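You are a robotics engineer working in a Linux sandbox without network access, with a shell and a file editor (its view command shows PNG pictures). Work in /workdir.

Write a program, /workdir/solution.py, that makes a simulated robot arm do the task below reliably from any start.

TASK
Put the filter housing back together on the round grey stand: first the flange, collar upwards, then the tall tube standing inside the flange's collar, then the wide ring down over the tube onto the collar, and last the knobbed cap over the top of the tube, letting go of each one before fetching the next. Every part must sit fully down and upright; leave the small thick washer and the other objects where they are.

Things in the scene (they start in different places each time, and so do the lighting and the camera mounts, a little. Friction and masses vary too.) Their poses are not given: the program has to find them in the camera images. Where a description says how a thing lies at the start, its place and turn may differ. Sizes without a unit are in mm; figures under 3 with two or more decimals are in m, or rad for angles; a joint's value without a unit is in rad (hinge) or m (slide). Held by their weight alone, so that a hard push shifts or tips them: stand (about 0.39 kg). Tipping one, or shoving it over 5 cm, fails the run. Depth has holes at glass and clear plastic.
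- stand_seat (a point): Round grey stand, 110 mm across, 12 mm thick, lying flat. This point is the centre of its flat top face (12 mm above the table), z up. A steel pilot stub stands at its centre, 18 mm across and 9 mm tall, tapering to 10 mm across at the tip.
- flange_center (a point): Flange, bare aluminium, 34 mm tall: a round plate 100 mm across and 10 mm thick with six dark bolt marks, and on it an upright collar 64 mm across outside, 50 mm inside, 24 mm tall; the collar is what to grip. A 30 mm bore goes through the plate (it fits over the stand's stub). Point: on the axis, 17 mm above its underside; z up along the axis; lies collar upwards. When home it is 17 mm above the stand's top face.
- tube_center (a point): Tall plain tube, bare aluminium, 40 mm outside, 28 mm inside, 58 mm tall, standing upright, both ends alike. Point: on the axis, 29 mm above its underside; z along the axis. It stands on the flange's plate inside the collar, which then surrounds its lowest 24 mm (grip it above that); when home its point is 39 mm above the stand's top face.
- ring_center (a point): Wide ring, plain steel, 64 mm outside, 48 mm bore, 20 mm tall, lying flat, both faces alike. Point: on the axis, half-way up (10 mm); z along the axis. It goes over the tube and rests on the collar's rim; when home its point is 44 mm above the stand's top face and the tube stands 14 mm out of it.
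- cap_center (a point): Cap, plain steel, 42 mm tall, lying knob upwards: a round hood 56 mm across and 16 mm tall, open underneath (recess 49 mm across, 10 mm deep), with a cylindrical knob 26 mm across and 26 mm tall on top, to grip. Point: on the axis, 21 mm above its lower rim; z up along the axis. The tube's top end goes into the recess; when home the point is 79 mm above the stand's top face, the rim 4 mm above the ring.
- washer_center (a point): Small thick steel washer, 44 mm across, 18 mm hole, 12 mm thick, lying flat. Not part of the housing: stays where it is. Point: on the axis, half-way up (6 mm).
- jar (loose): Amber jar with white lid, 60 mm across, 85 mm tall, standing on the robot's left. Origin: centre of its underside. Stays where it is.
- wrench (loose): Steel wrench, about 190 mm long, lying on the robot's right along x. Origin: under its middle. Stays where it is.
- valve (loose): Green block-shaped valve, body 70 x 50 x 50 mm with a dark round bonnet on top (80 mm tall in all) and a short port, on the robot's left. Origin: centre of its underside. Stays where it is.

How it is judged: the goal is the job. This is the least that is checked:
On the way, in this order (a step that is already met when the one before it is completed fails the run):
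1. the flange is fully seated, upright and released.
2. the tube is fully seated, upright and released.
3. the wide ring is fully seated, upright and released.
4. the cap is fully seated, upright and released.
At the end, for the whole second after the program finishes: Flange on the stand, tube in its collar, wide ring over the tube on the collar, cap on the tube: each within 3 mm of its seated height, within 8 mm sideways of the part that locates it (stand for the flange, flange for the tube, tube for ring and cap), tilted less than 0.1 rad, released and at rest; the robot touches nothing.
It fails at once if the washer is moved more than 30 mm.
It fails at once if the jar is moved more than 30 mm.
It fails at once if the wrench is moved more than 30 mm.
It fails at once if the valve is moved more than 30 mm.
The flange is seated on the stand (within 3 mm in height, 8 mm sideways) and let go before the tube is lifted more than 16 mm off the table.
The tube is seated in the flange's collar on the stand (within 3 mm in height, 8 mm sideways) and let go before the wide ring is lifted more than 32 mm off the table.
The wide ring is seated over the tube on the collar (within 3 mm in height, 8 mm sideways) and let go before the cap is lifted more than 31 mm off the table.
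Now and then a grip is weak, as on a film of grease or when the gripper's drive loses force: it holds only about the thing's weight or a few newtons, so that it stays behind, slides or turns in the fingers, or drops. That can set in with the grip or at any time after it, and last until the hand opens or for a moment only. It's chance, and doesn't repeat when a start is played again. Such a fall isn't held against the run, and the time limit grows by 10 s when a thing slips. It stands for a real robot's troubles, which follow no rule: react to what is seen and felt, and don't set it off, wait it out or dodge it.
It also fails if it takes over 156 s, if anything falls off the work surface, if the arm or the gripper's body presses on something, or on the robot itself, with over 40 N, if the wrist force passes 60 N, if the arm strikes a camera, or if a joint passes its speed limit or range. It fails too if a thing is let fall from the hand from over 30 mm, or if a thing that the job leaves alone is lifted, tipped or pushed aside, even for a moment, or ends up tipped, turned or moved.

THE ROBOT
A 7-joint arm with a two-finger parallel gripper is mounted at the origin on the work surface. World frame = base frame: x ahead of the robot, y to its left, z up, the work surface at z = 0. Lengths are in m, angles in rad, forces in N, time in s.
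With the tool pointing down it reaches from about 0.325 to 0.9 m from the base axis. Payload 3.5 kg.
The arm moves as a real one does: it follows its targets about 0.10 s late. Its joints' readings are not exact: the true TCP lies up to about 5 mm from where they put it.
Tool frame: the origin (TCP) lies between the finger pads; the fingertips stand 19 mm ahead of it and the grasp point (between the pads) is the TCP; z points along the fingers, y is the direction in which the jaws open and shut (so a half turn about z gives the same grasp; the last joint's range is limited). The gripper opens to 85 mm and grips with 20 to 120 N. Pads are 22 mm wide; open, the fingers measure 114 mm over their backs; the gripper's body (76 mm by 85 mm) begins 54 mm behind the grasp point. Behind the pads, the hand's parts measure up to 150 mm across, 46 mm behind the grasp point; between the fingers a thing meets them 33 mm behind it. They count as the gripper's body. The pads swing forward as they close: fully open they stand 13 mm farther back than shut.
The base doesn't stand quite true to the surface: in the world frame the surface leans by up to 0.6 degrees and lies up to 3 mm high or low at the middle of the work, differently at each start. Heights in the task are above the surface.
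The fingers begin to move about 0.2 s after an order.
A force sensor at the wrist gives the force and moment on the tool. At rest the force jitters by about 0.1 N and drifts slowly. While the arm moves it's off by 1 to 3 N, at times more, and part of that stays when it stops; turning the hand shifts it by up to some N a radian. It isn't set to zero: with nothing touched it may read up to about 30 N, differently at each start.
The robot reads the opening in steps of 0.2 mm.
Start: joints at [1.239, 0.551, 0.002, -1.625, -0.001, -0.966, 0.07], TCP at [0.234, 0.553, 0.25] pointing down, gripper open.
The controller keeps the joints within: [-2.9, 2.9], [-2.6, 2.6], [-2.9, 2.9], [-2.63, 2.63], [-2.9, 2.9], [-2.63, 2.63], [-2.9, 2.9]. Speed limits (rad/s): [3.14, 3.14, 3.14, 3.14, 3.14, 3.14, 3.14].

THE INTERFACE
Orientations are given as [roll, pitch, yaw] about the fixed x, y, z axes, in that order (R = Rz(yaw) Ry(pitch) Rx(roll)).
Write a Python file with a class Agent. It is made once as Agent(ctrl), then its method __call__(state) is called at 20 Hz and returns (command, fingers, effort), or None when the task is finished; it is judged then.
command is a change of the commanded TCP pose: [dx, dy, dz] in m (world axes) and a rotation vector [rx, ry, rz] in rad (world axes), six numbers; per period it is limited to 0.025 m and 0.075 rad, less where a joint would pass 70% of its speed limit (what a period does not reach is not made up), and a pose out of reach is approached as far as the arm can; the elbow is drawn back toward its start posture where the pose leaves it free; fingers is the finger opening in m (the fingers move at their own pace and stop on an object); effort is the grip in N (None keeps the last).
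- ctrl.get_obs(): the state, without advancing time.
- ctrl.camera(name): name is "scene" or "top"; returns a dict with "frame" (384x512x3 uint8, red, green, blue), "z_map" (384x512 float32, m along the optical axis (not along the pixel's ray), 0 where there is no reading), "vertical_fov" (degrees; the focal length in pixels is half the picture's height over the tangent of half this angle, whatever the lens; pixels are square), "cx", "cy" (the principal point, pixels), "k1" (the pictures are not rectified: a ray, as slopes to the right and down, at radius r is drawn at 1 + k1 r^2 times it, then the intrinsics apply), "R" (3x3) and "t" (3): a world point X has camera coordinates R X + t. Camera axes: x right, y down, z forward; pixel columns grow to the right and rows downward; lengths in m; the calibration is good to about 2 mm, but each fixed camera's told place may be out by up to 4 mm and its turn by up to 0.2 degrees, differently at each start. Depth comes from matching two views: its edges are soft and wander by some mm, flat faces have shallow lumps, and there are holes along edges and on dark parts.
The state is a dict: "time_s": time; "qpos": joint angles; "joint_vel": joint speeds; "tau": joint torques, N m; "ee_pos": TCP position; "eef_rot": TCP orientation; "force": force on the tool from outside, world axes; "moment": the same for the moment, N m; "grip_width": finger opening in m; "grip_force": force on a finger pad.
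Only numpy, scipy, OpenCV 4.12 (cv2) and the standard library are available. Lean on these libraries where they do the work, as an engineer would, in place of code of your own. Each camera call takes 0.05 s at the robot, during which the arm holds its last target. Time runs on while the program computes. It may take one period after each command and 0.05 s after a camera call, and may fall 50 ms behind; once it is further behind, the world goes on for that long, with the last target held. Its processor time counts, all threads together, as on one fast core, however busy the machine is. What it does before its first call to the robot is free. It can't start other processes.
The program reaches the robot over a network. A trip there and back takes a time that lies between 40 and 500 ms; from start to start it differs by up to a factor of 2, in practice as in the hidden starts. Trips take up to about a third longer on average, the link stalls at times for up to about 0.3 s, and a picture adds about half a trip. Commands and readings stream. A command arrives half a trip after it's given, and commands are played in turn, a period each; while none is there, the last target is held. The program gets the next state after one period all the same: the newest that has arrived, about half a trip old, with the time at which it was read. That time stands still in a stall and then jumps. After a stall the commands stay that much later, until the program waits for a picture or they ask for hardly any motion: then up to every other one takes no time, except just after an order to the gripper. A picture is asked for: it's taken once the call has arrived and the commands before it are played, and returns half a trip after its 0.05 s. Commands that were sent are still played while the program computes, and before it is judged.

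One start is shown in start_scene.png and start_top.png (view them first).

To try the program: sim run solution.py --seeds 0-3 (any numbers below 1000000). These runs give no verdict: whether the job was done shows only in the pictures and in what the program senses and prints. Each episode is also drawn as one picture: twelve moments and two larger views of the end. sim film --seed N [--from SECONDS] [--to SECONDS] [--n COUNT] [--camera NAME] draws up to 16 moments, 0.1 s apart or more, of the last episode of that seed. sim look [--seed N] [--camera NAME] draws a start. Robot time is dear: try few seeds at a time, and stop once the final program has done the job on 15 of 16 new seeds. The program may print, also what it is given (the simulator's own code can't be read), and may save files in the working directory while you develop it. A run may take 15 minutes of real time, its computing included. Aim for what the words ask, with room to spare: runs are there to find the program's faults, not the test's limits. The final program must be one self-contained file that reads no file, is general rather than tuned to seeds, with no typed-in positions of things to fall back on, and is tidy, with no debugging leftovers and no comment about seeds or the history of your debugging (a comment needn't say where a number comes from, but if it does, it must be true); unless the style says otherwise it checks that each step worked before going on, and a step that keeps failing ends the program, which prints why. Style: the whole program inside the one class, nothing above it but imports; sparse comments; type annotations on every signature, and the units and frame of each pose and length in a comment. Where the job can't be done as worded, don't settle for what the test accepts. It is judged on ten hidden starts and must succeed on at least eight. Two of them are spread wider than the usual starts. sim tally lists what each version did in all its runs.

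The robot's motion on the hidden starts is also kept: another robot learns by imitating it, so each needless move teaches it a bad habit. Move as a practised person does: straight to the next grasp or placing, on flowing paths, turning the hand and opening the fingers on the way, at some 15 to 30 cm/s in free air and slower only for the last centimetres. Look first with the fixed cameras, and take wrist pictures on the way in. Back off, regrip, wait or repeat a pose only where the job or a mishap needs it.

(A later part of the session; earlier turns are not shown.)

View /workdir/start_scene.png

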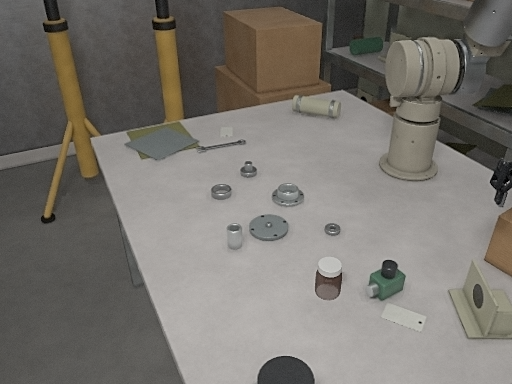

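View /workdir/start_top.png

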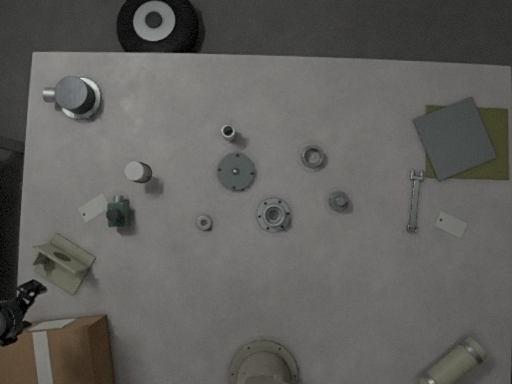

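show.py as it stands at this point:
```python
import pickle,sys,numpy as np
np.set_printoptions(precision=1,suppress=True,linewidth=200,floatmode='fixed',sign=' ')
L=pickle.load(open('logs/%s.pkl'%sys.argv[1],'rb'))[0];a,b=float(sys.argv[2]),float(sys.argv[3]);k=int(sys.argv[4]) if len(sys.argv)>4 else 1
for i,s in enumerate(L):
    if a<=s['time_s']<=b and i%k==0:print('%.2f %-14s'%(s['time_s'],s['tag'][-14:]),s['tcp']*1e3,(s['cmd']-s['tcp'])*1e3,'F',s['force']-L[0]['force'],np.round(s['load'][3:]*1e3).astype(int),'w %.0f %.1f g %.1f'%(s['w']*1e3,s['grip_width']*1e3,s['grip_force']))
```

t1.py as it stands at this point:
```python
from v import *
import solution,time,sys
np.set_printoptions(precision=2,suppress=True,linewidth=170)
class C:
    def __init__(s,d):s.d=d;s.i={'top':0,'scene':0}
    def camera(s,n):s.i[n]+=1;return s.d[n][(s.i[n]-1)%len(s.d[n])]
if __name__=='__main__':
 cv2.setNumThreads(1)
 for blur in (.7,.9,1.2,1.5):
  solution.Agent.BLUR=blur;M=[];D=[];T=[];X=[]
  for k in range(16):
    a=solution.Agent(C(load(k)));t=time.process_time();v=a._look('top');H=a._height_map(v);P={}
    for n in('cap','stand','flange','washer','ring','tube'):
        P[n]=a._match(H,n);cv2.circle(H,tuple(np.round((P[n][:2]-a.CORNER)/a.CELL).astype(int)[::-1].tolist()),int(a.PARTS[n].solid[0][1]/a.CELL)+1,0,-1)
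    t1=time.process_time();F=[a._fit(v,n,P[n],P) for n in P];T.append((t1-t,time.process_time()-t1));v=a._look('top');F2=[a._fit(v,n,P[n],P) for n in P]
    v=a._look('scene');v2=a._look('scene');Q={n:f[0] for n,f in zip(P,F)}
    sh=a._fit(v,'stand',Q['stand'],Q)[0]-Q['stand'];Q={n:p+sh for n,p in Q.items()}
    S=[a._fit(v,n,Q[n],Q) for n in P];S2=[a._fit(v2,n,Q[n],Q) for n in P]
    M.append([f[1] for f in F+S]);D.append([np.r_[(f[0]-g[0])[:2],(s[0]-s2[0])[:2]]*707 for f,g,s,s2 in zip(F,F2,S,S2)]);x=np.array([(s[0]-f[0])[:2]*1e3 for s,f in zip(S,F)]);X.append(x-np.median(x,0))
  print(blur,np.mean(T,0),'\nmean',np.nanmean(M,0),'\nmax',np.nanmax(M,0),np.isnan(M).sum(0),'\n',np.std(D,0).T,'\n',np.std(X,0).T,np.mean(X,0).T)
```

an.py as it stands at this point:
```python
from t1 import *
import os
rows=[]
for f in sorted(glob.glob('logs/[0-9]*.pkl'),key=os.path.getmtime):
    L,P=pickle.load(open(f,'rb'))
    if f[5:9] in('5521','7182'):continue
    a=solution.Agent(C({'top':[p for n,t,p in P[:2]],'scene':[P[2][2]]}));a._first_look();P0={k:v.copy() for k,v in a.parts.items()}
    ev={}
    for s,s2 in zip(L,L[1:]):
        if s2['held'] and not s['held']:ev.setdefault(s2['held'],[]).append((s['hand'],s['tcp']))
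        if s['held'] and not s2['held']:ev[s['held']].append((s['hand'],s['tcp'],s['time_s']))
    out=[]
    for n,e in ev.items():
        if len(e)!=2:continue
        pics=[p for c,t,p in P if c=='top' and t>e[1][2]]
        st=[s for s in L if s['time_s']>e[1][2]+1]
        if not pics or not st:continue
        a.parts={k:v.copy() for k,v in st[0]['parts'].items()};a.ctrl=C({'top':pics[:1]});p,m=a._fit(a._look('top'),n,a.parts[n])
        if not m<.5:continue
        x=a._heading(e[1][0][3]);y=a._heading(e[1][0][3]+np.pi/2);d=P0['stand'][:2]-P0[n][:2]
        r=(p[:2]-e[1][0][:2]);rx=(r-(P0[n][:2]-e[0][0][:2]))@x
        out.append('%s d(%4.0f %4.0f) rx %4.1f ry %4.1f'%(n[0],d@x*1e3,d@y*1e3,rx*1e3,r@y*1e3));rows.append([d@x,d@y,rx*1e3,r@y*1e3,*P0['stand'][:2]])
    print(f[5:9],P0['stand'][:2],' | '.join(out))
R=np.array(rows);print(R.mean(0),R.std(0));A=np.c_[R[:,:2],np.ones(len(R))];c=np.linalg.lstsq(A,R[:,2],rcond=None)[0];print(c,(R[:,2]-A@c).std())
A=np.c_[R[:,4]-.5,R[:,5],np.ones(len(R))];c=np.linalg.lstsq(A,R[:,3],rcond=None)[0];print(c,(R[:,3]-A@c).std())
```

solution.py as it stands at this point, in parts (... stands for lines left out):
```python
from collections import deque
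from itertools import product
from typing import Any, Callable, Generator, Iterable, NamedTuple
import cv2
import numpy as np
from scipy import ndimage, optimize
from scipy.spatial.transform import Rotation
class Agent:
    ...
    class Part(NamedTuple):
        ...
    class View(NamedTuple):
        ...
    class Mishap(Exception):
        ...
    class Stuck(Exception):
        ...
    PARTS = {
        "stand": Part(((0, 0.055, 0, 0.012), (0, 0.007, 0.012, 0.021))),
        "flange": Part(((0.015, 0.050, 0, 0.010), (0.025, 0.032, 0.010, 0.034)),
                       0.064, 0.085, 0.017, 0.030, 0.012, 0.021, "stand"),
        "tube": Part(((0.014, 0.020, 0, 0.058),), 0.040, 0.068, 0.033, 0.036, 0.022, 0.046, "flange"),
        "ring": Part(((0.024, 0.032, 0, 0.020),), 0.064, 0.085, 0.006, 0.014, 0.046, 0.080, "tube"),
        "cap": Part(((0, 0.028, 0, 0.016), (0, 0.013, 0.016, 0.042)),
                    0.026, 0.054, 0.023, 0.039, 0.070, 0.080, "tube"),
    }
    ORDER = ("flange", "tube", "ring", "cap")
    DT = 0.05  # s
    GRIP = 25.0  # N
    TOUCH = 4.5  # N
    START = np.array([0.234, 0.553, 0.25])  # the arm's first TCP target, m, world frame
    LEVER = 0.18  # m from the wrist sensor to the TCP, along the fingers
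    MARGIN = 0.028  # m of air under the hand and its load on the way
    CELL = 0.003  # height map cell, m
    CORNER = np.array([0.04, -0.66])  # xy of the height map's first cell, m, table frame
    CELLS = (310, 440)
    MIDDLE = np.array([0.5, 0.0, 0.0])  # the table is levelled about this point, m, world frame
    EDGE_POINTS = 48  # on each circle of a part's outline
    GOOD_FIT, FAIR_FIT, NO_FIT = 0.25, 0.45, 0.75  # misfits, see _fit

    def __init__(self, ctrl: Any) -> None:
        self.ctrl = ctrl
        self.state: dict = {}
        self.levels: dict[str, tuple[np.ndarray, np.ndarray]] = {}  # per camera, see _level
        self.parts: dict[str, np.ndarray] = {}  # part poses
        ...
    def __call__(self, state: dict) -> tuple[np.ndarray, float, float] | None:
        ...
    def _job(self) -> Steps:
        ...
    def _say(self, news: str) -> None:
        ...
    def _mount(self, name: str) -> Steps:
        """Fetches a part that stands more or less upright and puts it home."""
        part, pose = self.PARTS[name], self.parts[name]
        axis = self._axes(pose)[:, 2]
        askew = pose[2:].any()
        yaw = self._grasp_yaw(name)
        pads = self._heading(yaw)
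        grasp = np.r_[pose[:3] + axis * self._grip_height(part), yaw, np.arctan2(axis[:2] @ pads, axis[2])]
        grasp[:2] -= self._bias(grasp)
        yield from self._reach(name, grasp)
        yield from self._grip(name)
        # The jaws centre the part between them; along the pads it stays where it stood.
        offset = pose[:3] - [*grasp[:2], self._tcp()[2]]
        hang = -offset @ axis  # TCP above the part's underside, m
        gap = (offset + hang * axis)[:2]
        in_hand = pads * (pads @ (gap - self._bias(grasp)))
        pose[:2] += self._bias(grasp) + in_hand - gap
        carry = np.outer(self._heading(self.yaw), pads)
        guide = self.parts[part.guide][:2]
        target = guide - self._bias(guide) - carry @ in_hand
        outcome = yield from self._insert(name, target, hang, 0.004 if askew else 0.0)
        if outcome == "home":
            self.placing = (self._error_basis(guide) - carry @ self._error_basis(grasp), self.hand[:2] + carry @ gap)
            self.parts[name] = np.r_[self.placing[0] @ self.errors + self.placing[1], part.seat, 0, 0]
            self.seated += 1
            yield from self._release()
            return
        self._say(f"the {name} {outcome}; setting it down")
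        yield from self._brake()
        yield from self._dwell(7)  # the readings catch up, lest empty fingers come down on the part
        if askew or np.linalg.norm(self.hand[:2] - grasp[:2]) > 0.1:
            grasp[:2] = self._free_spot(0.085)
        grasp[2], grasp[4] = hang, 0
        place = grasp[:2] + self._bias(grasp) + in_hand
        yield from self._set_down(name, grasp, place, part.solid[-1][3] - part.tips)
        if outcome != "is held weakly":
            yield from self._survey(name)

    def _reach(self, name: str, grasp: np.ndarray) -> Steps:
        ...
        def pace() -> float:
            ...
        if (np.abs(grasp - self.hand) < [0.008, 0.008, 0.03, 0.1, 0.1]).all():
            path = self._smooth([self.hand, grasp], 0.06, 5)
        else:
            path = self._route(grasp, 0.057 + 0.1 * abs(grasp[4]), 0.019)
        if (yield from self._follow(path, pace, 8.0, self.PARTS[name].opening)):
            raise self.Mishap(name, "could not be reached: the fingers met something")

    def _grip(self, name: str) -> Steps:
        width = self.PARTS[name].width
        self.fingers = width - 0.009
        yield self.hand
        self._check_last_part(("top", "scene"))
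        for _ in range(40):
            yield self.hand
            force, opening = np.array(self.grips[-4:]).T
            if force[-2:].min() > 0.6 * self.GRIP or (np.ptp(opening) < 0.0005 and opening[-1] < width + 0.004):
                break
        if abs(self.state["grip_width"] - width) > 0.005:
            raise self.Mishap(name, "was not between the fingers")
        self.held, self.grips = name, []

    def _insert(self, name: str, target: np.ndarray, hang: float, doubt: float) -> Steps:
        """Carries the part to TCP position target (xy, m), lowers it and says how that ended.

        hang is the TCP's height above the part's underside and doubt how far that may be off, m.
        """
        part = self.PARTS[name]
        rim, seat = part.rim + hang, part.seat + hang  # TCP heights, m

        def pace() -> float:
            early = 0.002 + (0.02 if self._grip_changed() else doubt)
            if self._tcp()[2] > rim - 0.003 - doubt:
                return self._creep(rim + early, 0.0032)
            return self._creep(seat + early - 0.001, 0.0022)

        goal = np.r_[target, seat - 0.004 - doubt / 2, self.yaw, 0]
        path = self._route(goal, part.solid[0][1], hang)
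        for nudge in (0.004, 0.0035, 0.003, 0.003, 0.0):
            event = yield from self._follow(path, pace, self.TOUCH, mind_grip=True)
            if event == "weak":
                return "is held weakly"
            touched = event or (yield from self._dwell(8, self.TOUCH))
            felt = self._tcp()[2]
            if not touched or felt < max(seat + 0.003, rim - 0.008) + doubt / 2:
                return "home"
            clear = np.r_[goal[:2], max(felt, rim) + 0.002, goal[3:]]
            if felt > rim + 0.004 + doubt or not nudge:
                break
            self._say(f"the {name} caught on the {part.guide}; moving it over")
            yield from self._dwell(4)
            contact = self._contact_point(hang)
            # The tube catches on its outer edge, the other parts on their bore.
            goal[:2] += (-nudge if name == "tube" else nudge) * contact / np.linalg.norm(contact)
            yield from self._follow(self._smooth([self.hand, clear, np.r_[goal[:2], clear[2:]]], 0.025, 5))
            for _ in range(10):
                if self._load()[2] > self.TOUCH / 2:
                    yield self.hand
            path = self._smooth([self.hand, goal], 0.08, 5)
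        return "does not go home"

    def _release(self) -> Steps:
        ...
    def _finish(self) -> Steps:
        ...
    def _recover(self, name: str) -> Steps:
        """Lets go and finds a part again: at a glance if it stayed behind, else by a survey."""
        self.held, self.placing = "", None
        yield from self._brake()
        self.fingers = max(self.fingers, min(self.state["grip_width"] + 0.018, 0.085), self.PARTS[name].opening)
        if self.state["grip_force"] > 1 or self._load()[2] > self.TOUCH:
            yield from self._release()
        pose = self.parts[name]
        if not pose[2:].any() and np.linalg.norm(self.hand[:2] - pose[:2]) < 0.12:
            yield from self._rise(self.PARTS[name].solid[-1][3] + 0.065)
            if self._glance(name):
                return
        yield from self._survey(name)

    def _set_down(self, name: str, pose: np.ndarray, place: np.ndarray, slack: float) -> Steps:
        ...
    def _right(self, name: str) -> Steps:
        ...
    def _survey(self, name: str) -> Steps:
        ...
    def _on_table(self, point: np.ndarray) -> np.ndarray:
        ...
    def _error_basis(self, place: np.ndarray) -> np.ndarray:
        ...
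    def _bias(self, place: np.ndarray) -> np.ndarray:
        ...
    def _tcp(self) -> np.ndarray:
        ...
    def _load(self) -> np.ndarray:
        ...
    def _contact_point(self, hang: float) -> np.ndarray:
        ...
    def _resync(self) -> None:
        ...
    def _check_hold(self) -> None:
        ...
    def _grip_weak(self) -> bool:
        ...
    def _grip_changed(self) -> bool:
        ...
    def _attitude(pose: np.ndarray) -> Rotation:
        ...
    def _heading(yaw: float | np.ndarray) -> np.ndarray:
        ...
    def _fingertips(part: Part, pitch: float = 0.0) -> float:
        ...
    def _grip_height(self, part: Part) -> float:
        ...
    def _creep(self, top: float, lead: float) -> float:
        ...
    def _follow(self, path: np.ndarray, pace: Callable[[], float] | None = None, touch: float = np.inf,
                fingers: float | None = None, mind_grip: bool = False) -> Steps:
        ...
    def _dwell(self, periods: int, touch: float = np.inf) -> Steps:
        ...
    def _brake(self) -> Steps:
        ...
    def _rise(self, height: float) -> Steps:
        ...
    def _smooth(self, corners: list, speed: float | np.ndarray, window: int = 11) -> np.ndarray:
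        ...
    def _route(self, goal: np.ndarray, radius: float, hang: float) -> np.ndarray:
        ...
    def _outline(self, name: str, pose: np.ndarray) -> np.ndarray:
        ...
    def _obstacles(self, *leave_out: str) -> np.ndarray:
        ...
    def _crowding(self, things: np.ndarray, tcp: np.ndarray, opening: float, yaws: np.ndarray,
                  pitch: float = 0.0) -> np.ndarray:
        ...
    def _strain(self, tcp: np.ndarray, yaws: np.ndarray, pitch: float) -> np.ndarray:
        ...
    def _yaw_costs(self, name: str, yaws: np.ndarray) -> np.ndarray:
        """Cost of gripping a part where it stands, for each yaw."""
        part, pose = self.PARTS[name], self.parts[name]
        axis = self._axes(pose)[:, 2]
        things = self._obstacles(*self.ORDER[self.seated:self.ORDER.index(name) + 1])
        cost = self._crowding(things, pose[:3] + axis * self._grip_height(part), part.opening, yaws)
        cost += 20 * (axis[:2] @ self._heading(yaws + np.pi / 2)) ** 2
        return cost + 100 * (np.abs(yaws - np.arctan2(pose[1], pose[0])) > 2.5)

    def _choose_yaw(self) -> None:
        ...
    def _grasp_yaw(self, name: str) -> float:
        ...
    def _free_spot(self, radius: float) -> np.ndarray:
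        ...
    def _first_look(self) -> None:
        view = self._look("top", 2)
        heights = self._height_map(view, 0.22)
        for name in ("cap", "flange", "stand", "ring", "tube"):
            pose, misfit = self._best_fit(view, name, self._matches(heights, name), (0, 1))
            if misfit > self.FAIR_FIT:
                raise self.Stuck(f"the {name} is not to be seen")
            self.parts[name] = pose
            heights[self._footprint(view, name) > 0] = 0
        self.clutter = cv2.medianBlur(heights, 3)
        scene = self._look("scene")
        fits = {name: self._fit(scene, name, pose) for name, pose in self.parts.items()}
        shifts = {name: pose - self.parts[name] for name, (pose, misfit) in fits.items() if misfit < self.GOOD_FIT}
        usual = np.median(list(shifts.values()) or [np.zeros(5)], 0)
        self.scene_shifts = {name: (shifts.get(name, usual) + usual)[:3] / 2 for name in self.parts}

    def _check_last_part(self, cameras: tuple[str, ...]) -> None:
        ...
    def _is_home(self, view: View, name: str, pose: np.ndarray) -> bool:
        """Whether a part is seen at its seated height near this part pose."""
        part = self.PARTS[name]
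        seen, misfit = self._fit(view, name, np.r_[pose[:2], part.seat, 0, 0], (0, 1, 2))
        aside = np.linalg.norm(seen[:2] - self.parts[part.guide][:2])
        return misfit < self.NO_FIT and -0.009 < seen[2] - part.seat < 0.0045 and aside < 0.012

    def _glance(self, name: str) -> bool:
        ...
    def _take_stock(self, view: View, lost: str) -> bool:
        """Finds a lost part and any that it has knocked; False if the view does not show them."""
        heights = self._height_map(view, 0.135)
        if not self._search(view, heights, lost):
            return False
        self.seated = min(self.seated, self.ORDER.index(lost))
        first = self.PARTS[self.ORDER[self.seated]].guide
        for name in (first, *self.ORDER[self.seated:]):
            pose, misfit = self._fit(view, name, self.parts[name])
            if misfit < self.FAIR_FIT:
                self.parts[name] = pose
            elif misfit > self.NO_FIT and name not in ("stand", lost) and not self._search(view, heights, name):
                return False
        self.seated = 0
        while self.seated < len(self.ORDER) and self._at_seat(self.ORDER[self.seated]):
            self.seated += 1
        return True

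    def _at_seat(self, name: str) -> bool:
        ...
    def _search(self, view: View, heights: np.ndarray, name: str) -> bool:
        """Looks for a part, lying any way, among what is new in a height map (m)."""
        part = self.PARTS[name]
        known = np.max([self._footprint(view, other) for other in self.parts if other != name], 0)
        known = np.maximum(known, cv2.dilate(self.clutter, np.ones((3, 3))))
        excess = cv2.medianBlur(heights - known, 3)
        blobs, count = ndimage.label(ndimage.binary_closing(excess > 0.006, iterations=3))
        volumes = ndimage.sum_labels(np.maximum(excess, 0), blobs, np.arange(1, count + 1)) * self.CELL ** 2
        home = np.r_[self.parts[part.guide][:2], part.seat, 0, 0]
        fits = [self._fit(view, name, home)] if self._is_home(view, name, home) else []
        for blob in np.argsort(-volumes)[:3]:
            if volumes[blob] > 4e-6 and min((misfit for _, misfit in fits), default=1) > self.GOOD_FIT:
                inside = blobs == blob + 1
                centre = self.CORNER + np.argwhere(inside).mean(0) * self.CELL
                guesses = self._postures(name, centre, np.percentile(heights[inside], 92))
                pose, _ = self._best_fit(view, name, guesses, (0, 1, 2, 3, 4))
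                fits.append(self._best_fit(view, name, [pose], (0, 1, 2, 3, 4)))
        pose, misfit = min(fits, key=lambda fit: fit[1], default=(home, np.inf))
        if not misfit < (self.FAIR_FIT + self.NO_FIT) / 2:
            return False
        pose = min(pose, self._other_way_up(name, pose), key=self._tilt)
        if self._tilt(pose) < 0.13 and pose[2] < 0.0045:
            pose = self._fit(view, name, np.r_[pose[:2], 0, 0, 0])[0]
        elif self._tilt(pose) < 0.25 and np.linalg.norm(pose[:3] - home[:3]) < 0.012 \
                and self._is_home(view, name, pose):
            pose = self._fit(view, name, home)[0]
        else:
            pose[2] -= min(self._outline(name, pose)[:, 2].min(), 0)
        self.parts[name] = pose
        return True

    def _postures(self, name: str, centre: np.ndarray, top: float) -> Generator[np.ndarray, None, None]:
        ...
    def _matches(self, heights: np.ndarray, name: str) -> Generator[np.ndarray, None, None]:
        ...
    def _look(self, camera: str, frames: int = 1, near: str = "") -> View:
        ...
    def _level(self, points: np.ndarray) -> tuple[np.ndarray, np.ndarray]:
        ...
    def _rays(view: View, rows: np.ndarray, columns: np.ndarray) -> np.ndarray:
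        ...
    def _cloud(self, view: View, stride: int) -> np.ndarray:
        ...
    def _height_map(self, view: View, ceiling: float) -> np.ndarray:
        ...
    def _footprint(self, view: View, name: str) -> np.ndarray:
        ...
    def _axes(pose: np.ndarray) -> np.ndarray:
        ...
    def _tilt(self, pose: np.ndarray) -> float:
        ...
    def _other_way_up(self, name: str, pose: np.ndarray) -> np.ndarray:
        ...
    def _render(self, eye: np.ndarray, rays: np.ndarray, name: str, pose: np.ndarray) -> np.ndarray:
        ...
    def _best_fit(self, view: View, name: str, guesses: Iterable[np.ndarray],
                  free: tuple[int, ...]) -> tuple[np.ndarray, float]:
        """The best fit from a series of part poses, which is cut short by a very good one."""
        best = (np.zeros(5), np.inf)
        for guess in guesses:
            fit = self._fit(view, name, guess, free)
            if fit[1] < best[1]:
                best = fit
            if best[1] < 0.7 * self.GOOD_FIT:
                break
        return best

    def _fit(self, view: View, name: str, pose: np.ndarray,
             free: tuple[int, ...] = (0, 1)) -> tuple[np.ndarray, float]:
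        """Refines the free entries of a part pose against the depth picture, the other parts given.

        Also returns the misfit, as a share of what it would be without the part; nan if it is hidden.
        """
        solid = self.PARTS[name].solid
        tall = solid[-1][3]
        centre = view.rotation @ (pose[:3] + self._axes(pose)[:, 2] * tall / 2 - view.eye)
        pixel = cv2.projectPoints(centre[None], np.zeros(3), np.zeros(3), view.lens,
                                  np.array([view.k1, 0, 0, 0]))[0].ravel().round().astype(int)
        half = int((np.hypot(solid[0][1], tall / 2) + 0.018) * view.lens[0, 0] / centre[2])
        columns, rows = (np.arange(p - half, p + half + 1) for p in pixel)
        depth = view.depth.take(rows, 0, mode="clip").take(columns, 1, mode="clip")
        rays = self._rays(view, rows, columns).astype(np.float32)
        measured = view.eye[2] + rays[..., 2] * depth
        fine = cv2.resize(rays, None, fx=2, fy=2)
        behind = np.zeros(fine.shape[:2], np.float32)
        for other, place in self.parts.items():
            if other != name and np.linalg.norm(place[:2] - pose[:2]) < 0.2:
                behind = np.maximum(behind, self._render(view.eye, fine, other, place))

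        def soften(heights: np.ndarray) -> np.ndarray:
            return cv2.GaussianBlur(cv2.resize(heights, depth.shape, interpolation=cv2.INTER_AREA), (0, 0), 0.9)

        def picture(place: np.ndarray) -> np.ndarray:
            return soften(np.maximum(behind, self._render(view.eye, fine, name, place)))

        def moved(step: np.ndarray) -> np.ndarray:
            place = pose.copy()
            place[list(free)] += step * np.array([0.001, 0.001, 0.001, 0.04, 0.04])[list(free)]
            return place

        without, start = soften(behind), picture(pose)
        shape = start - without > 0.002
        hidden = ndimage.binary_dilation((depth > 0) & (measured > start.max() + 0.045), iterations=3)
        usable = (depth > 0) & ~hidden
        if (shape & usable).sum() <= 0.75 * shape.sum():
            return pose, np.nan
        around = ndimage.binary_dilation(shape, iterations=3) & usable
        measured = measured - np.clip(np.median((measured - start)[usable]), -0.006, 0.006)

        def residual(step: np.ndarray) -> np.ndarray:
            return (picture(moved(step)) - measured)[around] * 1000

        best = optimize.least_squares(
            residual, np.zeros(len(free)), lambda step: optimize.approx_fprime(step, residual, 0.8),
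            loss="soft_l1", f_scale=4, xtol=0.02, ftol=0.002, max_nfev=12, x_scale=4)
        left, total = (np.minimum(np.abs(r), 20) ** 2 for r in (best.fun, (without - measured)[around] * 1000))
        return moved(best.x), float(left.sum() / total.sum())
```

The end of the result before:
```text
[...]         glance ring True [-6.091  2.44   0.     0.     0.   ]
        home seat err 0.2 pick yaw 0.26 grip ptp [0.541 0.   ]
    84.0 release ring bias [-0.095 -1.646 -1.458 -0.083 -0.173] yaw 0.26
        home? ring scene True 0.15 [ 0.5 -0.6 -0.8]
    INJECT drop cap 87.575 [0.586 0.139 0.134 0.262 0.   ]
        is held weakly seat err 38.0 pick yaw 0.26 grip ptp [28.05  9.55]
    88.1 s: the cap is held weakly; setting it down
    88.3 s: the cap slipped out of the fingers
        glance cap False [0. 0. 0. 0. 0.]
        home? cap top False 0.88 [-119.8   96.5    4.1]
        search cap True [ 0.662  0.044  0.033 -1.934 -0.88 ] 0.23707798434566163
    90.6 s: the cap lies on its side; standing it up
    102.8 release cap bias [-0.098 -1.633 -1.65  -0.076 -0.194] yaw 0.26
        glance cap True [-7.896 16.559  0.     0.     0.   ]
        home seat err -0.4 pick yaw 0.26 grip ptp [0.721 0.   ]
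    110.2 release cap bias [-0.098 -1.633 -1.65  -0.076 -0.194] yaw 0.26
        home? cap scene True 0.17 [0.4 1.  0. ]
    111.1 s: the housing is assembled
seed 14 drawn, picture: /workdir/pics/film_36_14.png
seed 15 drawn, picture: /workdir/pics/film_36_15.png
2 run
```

```bash
cd /workdir; python3 - <<'E'
import pickle,numpy as np
np.set_printoptions(precision=4,suppress=True,linewidth=200)
for i,ts in(('9260',(2,12,30)),('5612',(2,12,30))):
  L=pickle.load(open(f'/workdir/logs/{i}.pkl','rb'))[0]
  for t in ts:
    s=[s for s in L if s['time_s']>t][0];print(i,t,s['parts']['stand'],s['parts']['flange'],s['hand'])
  for a,b in zip(L,L[1:]):
    if a['tag'].endswith('insert.dwell') and not b['tag'].endswith('dwell') and a['time_s']<36:print('  ',a['time_s'],a['hand'],a['tcp'][2],a['load'])
  print([s['hand'] for s,s2 in zip(L,L[1:]) if s['held']=='flange' and not s2['held']])
E
python3 show.py 5612 53.6 62 3; sim film --seed 15 --from 12 --to 18 --n 4
```

```text
9260 2 [ 0.5594 -0.2492  0.      0.      0.    ] [0.5395 0.166  0.     0.     0.    ] [0.451  0.2796 0.1473 0.712  0.    ]
9260 12 [ 0.5599 -0.2499  0.      0.      0.    ] [ 0.5496 -0.184   0.0101 -0.2005 -0.0283] [ 0.5488 -0.1761  0.0527  0.9599  0.149 ]
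9260 30 [ 0.5555 -0.2471  0.      0.      0.    ] [ 0.4189 -0.2184  0.      0.      0.    ] [ 0.1819 -0.3767  0.1658  0.8886  0.    ]
   17.025 [ 0.5597 -0.248   0.047   0.5236  0.    ] 0.04959612760718823 [-0.0237  0.6025 10.6306  0.5058  0.4989 -0.03  ]
   18.875 [ 0.5566 -0.2455  0.0463  0.5236  0.    ] 0.04910296697281809 [-0.328   1.1362 12.3878  0.6602  0.5934 -0.03  ]
   20.725 [ 0.5538 -0.2433  0.0477  0.5236  0.    ] 0.049251028120385516 [ 1.1779 -1.341  10.6231 -0.1401  0.116  -0.0104]
   22.0833 [ 0.5511 -0.2421  0.0478  0.5236  0.    ] 0.04960164948652108 [ 2.8716 -1.926   3.9491 -0.3454 -0.2678 -0.0164]
[array([ 0.5591, -0.2409,  0.0706,  0.5236,  0.    ]), array([ 0.424 , -0.222 ,  0.0343,  0.9599,  0.    ]), array([ 0.5555, -0.2451,  0.0409,  0.5236,  0.    ])]
5612 2 [0.5415 0.1741 0.     0.     0.    ] [ 0.5416 -0.1671  0.      0.      0.    ] [0.3806 0.212  0.1869 0.7381 0.    ]
5612 12 [0.5416 0.1738 0.     0.     0.    ] [0.5393 0.1007 0.0085 0.1706 0.0064] [ 0.5395  0.0976  0.0536  0.5236 -0.0804]
5612 30 [0.5417 0.1745 0.     0.     0.    ] [0.4708 0.0529 0.     0.     0.    ] [0.3521 0.2239 0.1546 0.425  0.    ]
   16.8917 [ 0.5417  0.1758  0.0469  0.2619 -0.    ] 0.049384676948427866 [-1.1921  1.1145 13.3056 -0.2294  0.0924 -0.0399]
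   18.4333 [0.5431 0.1721 0.0468 0.2618 0.    ] 0.04926952868382035 [-1.7076  1.192  16.2653 -0.3453  0.1668 -0.0575]
   19.9833 [0.5442 0.1687 0.0466 0.2618 0.    ] 0.04895373518890348 [-0.7856 -0.604  15.8744 -0.7396 -0.0626 -0.0431]
   21.575 [0.5452 0.1659 0.0462 0.2618 0.    ] 0.04862173294690139 [-0.5215 -0.6076 14.9019 -0.6436 -0.0552 -0.0271]
[array([0.5415, 0.1751, 0.0587, 0.2618, 0.    ]), array([0.472 , 0.051 , 0.0356, 0.5236, 0.    ]), array([0.5417, 0.1765, 0.0405, 0.2618, 0.    ])]
53.66 .insert.follow [ 367.2  235.6   51.9] [ 9.2 -1.9 23.0] F [ 0.1 -0.2 -1.8] [-51   5   1] w 31 39.3 g 25.3
53.82 .insert.follow [ 369.3  235.0   64.5] [29.6 -9.1 30.9] F [-0.6 -0.3 -2.1] [ 13  40   5] w 31 38.4 g 28.0
53.95 .insert.follow [ 381.1  232.0   83.0] [ 51.4 -17.7  28.3] F [-1.9  0.7 -1.2] [  7  38   2] w 31 38.6 g 19.0
54.12 .insert.follow [ 412.9  220.6  105.0] [ 56.0 -18.9  16.7] F [-1.6 -0.6 -0.2] [-30 -45   5] w 31 38.6 g 18.2
54.25 .insert.follow [ 444.3  209.7  117.2] [ 61.2 -20.6   8.1] F [-0.7 -0.2 -0.9] [-9 -9  0] w 31 38.6 g 18.2
54.41 .insert.follow [ 483.3  196.0  126.1] [ 48.8 -16.2  -7.1] F [ 0.1 -0.5 -0.7] [-6 -7  1] w 31 38.6 g 18.2
54.56 .insert.follow [ 517.5  183.9  125.7] [16.3 -4.6 -8.3] F [ 1.9 -0.5 -0.3] [-23 -59  -1] w 31 38.6 g 18.2
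54.70 .insert.follow [ 531.3  177.3  118.1] [ 4.0  1.4 -2.2] F [ 1.2 -1.7 -1.9] [-54  14  -2] w 31 38.6 g 18.2
54.86 .insert.follow [ 532.7  178.6  117.5] [ 4.2 -0.4 -3.0] F [ 0.7 -0.9 -0.6] [-4 19  3] w 31 38.6 g 18.2
55.01 .insert.follow [ 534.7  179.3  116.3] [ 3.1 -1.3 -3.1] F [ 0.3 -0.3 -1.0] [-11   0   0] w 31 38.6 g 18.2
55.14 .insert.follow [ 536.0  178.5  114.6] [ 2.5 -0.9 -3.0] F [ 0.4 -0.4 -1.0] [ 5  2  0] w 31 38.6 g 18.2
55.31 .insert.follow [ 537.3  177.7  112.8] [ 2.1 -0.3 -2.7] F [ 0.4 -0.4 -1.0] [ 3  0 -1] w 31 38.6 g 18.2
55.34 .insert.follow [ 537.6  177.6  112.5] [ 2.3 -0.4 -3.2] F [ 0.5 -0.3 -0.9] [ 0  6  1] w 31 38.6 g 18.2
55.61 .insert.follow [ 538.8  176.8  110.2] [ 1.3  0.3 -1.4] F [ 0.4 -0.5 -1.1] [-5  6  3] w 31 38.6 g 18.2
55.76 .insert.follow [ 539.2  177.0  110.2] [ 1.2  0.0 -3.0] F [ 0.5 -0.5 -0.8] [ 7 -3  4] w 31 38.6 g 18.2
55.91 .insert.follow [ 539.3  176.9  109.5] [ 1.3  0.1 -3.2] F [ 0.4 -0.4 -1.0] [-3 -3  5] w 31 38.6 g 18.2
56.06 .insert.follow [ 539.9  176.8  108.7] [ 1.0 -0.0 -3.2] F [ 0.3 -0.4 -0.9] [ 4 -7 -3] w 31 38.6 g 18.2
56.21 .insert.follow [ 540.0  176.6  106.9] [ 1.3  0.1 -2.9] F [ 0.5 -0.3 -1.1] [ 0 -5 -3] w 31 38.6 g 18.2
56.36 .insert.follow [ 540.2  176.6  106.5] [ 1.2  0.0 -3.2] F [ 0.4 -0.3 -0.8] [-1 -2  2] w 31 38.6 g 18.2
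56.51 .insert.follow [ 540.6  176.5  105.4] [ 1.0  0.0 -3.1] F [ 0.6 -0.5 -0.9] [-2 -2  4] w 31 38.6 g 18.2
56.66 .insert.follow [ 540.8  176.3  103.7] [ 1.0  0.2 -3.0] F [ 0.4 -0.3 -1.0] [  2 -13   7] w 31 38.6 g 18.2
56.82 .insert.follow [ 541.1  176.4  103.4] [ 0.8  0.2 -3.2] F [ 0.4 -0.1 -0.6] [ 4 -7  3] w 31 38.6 g 18.2
56.96 .insert.follow [ 541.3  176.3  102.1] [ 0.6  0.2 -3.0] F [ 0.4 -0.5 -0.9] [ 2  4  4] w 31 38.6 g 18.2
57.10 .insert.follow [ 541.2  176.2  100.5] [ 0.8  0.2 -3.1] F [ 0.4 -0.4 -1.0] [ 3 -4  5] w 31 38.6 g 18.2
57.26 .insert.follow [ 541.4  176.2  100.3] [ 0.6  0.2 -3.2] F [ 0.3 -0.4 -0.7] [ 2 -7  2] w 31 38.6 g 18.2
57.41 .insert.follow [ 541.6  176.2   98.9] [ 0.6  0.2 -3.1] F [ 0.3 -0.2 -0.8] [-1 -4  3] w 31 38.6 g 18.2
57.55 .insert.follow [ 541.5  176.1   97.4] [ 0.8  0.3 -3.2] F [ 0.4 -0.5 -1.2] [ 4 -2  1] w 31 38.6 g 18.2
57.72 .insert.follow [ 541.8  176.2   97.1] [ 0.4  0.2 -3.2] F [ 0.4 -0.5 -0.9] [ 5 -2  1] w 31 38.6 g 18.2
57.86 .insert.follow [ 541.8  176.1   95.6] [ 0.5  0.2 -3.1] F [ 0.3 -0.4 -0.8] [ 4 -7 -3] w 31 38.6 g 18.2
58.02 .insert.follow [ 541.6  176.0   94.1] [ 0.7  0.3 -3.2] F [ 0.4 -0.6 -1.1] [ 8 -4 -6] w 31 38.6 g 18.2
58.16 .insert.follow [ 541.9  176.1   93.9] [ 0.4  0.2 -3.0] F [ 0.5 -0.5 -0.5] [ 6 -8 -6] w 31 38.6 g 18.2
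58.31 .insert.follow [ 541.9  176.1   92.3] [ 0.4  0.2 -2.0] F [ 0.4 -0.4 -1.0] [ 4  0  0] w 31 38.6 g 18.2
58.44 .insert.follow [ 541.7  176.0   91.1] [ 0.6  0.3 -2.0] F [ 0.4 -0.4 -1.0] [ 0  1 -5] w 31 38.6 g 18.2
58.60 .insert.follow [ 541.8  176.0   91.2] [ 0.5  0.3 -2.3] F [ 0.2 -0.6 -1.0] [ 3  2  4] w 31 38.6 g 18.2
58.76 .insert.follow [ 541.9  176.1   90.3] [ 0.4  0.3 -2.1] F [ 0.5 -0.3 -1.0] [-1  2  0] w 31 38.6 g 18.2
58.91 .insert.follow [ 541.7  176.0   89.1] [ 0.6  0.3 -2.1] F [ 0.4 -0.5 -1.1] [ 0 -4 -1] w 31 38.6 g 18.2
59.06 .insert.follow [ 541.9  176.1   89.2] [ 0.4  0.3 -2.3] F [ 0.4 -0.4 -0.9] [ 2 -3 -3] w 31 38.6 g 18.2
59.20 .insert.follow [ 541.9  176.1   88.3] [ 0.4  0.3 -2.2] F [ 0.4 -0.5 -1.1] [ 4  5 -2] w 31 38.6 g 18.2
59.35 .insert.follow [ 541.8  176.0   87.1] [ 0.5  0.3 -2.2] F [ 0.4 -0.4 -1.1] [-2 -2 -3] w 31 38.6 g 18.2
59.49 .insert.follow [ 541.8  176.0   86.5] [ 0.5  0.3 -2.2] F [ 0.4 -0.4 -0.8] [ 6 -1 -2] w 31 38.6 g 18.2
59.65 .insert.follow [ 541.8  176.1   85.2] [ 0.5  0.3 -2.1] F [ 0.3 -0.4 -0.6] [  0 -10   5] w 31 38.6 g 18.2
59.74 .insert.follow [ 541.7  176.0   84.6] [ 0.6  0.3 -2.2] F [ 0.3 -0.4 -1.0] [-5  3  4] w 31 38.6 g 18.2
59.96 .insert.follow [ 541.9  176.1   83.1] [ 0.5  0.3 -1.5] F [ 0.4 -0.5 -1.1] [  1 -11   3] w 31 38.6 g 18.2
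60.11 .insert.follow [ 541.9  176.1   82.7] [ 0.4  0.3 -2.2] F [ 0.3 -0.4 -1.0] [-5  2  8] w 31 38.6 g 18.2
60.26 .insert.follow [ 541.9  176.1   81.8] [ 0.4  0.2 -2.2] F [ 0.3 -0.1 -1.1] [ 2  0  1] w 31 38.6 g 18.2
60.41 .insert.follow [ 541.9  176.1   80.6] [ 0.4  0.3 -2.2] F [ 0.3 -0.3 -1.0] [-6  1  0] w 31 38.6 g 18.2
60.55 .insert.follow [ 542.0  176.1   79.8] [ 0.3  0.2 -2.2] F [ 0.5 -0.5 -0.9] [ 7  2 -5] w 31 38.6 g 18.2
60.71 .insert.follow [ 542.1  176.1   78.6] [ 0.3  0.2 -2.3] F [ 0.3 -0.3 -1.0] [ 5 -2 -3] w 31 38.6 g 18.2
60.86 .insert.follow [ 542.2  176.2   77.8] [ 0.1  0.1 -2.3] F [ 0.5 -0.6 -0.9] [ 3  3 -5] w 31 38.6 g 18.2
61.01 .insert.follow [ 542.0  176.1   76.6] [ 0.3  0.2 -2.2] F [ 0.4 -0.2 -1.0] [ 4  1  6] w 31 38.6 g 18.2
61.16 .insert.follow [ 542.0  176.0   75.8] [ 0.3  0.3 -2.2] F [-0.0 -0.5  1.5] [  7  78   4] w 31 38.6 g 18.5
61.31 .insert.follow [ 542.2  176.0   74.8] [ 0.1  0.3 -2.3] F [ 0.4 -0.3  1.6] [-1 23  2] w 31 38.6 g 18.3
61.46 .insert.follow [ 542.1  176.0   73.5] [ 0.2  0.3 -2.1] F [ 0.7 -0.7  1.9] [-18 -17   0] w 31 38.6 g 18.2
61.61 .insert.follow [ 542.0  176.0   72.3] [ 0.4  0.3 -2.0] F [ 0.7 -0.6  2.1] [-43 -28  -2] w 31 38.6 g 18.2
61.76 .insert.follow [ 541.9  176.0   71.4] [ 0.4  0.3 -2.2] F [ 0.4 -0.9  2.0] [-61  -6  -2] w 31 38.6 g 18.2
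61.91 elease.release [ 542.2  176.0   70.7] [ 0.2  0.3 -0.3] F [-1.1 -0.5 12.9] [ 114  419   19] w 56 38.4 g 27.4
picture: /workdir/pics/part_3_15.png
```

```bash
cd /workdir; python3 - <<'E'
s=open('solution.py').read()
def rep(a,b):
    global s
    assert s.count(a)==1,(a,s.count(a));s=s.replace(a,b)
rep("cost += 20 * (axis[:2] @ self._heading(yaws + np.pi / 2)) ** 2","cost += 250 * (axis[:2] @ self._heading(yaws + np.pi / 2)) ** 2  # only pitch can match a tilt")
rep('''            self._say(f"the {name} caught on the {part.guide}; moving it over")
            yield from self._dwell(4)
            contact = self._contact_point(hang)
''','''            yield from self._dwell(4)
            contact = self._contact_point(hang)
            if name == "flange" and np.linalg.norm(contact) > 0.034:
                return "is tilted in the fingers"
            self._say(f"the {name} caught on the {part.guide}; moving it over")
''')
rep('''        self.held, self.placing = "", None
        yield from self._brake()
        self.fingers = max(self.fingers, min(self.state["grip_width"] + 0.018, 0.085), self.PARTS[name].opening)
        if self.state["grip_force"] > 1 or self._load()[2] > self.TOUCH:
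            yield from self._release()
''','''        if self.held:
            self.held, self.fingers = "", self.PARTS[name].opening
        yield from self._brake()
''')
a=s.index("    def _grip(");b=s.index("    def _insert(")
s=s[:a]+'''    def _grip(self, name: str) -> Steps:
        """Closes the fingers on a part, and checks the part before it while they close."""
        part = self.PARTS[name]
        self.fingers = part.width - 0.009
        yield self.hand
        try:
            self._check_last_part(("top", "scene"))
            for _ in range(40):
                yield self.hand
                force, opening = np.array(self.grips[-4:]).T
                stopped = np.ptp(opening) < 0.0005 and opening[-1] < part.width + 0.004
                if stopped or force[-2:].min() > 0.6 * self.GRIP:
                    break
            if abs(self.state["grip_width"] - part.width) > 0.005:
                raise self.Mishap(name, "was not between the fingers")
        except self.Mishap:
            self.fingers = part.opening
            yield from self._dwell(7)
            raise
        self._resync()
        self.held, self.grips = name, []

'''+s[b:]
rep("offset = pose[:3] - [*grasp[:2], self._tcp()[2]]","offset = pose[:3] - [*self.hand[:2], self._tcp()[2]]")
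rep("self.GOOD_FIT, FAIR" if 0 else "0.25, 0.45, 0.75  #","0.25, 0.45, 0.62  #")
rep("misfit < (self.FAIR_FIT + self.NO_FIT) / 2","misfit < self.NO_FIT")
rep("elif misfit > self.NO_FIT and","elif misfit > self.NO_FIT and")
rep("fit = self._fit(view, name, guess, free)","fit = self._fit(view, name, guess, free, 0.45)")
rep('''             free: tuple[int, ...] = (0, 1)) -> tuple[np.ndarray, float]:''','''             free: tuple[int, ...] = (0, 1), visible: float = 0.75) -> tuple[np.ndarray, float]:''')
rep("without the part; nan if it is hidden.","without the part, or nan if less\n        than the share visible of the part is in sight.")
rep("<= 0.75 * shape.sum()","<= visible * shape.sum()")
rep('''        self.clutter = cv2.medianBlur(heights, 3)
''','''        self.parts = {name: self._fit(view, name, pose)[0] for name, pose in self.parts.items()}
        self.clutter = cv2.medianBlur(heights, 3)
''')
open('solution.py','w').write(s)
E
cat > cl.py <<'E'
from t1 import *
import os
for f in sorted(glob.glob('logs/[0-9]*.pkl'),key=os.path.getmtime):
    L,P=pickle.load(open(f,'rb'))
    a=solution.Agent(C({'top':[p for n,t,p in P[:2]],'scene':[P[2][2]]}));a._first_look();res={}
    for s in L:
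        if abs(s['hand'][4])>.05:continue
        a.parts=s['parts'];t=s['tcp'];h=s['held'];st=a.parts['stand'][:2]
        near=[n for n in a.parts if np.linalg.norm(a.parts[n][:2]-t[:2])<.014]
        O=a._obstacles(h,*near)-t;yaw=s['eef_rot'][2];x=np.abs(O[:,:2]@a._heading(yaw));y=np.abs(O[:,:2]@a._heading(yaw+np.pi/2));w=s['grip_width']
        def box(hx,hy,u):return np.linalg.norm(np.maximum([x-hx,y-hy,u-O[:,2]],0),axis=0)[O[:,2]+t[2]>.008].min()
        d={'fing':box(.011,w/2+.015,-.016),'knuck':box(.02,.075,.04),'body':box(.038,.043,.054)}
        if h:p=a.PARTS[h];d['load']=np.hypot(np.maximum(np.hypot(x,y)-p.solid[0][1],0),np.maximum(-a._grip_height(p)-O[:,2],0))[O[:,2]+t[2]>.008].min()
        for k,v in d.items():
            if v<res.get(k,(9,))[0]:res[k]=(v,s['time_s'],h,t[2])
    print(f[5:9],' | '.join('%s %.0f @%.1f %s z%.0f'%(k,v[0]*1e3,v[1],v[2],v[3]*1e3) for k,v in res.items()))
E
python3 cl.py
```

```text
0567 fing 21 @23.4  z42 | knuck 19 @23.6  z42 | body 21 @23.6  z42 | load 25 @25.6 cap z147
6619 fing 28 @23.8  z124 | knuck 32 @3.6 flange z30 | body 26 @3.6 flange z30 | load 25 @27.4 cap z146
4109 fing 28 @15.7  z124 | knuck 53 @17.5  z19 | body 65 @17.5  z19 | load 25 @25.7 cap z145
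7182 fing 29 @26.2  z125 | knuck 62 @12.0 tube z52 | body 66 @11.6  z50 | load 20 @13.9 tube z116
5521 fing 20 @3.3  z31 | knuck 31 @3.5  z30 | body 51 @3.5  z30 | load 19 @4.5 flange z61
9961 fing 27 @20.9 ring z123 | knuck 63 @26.5 cap z44 | body 80 @26.1  z42 | load 24 @27.3 cap z145
6334 fing 28 @11.1  z51 | knuck 22 @11.4  z51 | body 21 @11.3  z50 | load 27 @13.9 tube z123
5351 fing 12 @20.5  z31 | knuck 18 @21.5 ring z20 | body 51 @21.6 ring z20 | load 26 @22.2 ring z120
3965 fing 23 @13.1  z51 | knuck 37 @5.0 flange z30 | body 46 @5.0 flange z30 | load 27 @16.2 tube z123
4933 fing 27 @26.1  z123 | knuck 35 @6.2 flange z30 | body 58 @3.0  z30 | load 22 @14.2 tube z118
1762 fing 13 @51.2  z42 | knuck 11 @51.4  z42 | body 39 @38.7 ring z33 | load 16 @12.0 flange z45
2148 fing 28 @37.8  z124 | knuck 47 @82.2  z43 | body 69 @82.2  z43 | load 23 @83.8 cap z143
5544 fing 23 @34.5  z29 | knuck 46 @3.1  z30 | body 40 @3.4 flange z31 | load 26 @68.3 cap z147
5612 fing 20 @14.8 flange z48 | knuck 24 @26.5  z37 | body 41 @87.2 cap z42 | load 7 @14.8 flange z48
9260 fing 13 @23.4 flange z50 | knuck 22 @3.6  z30 | body 37 @3.8  z30 | load 0 @23.4 flange z50
```

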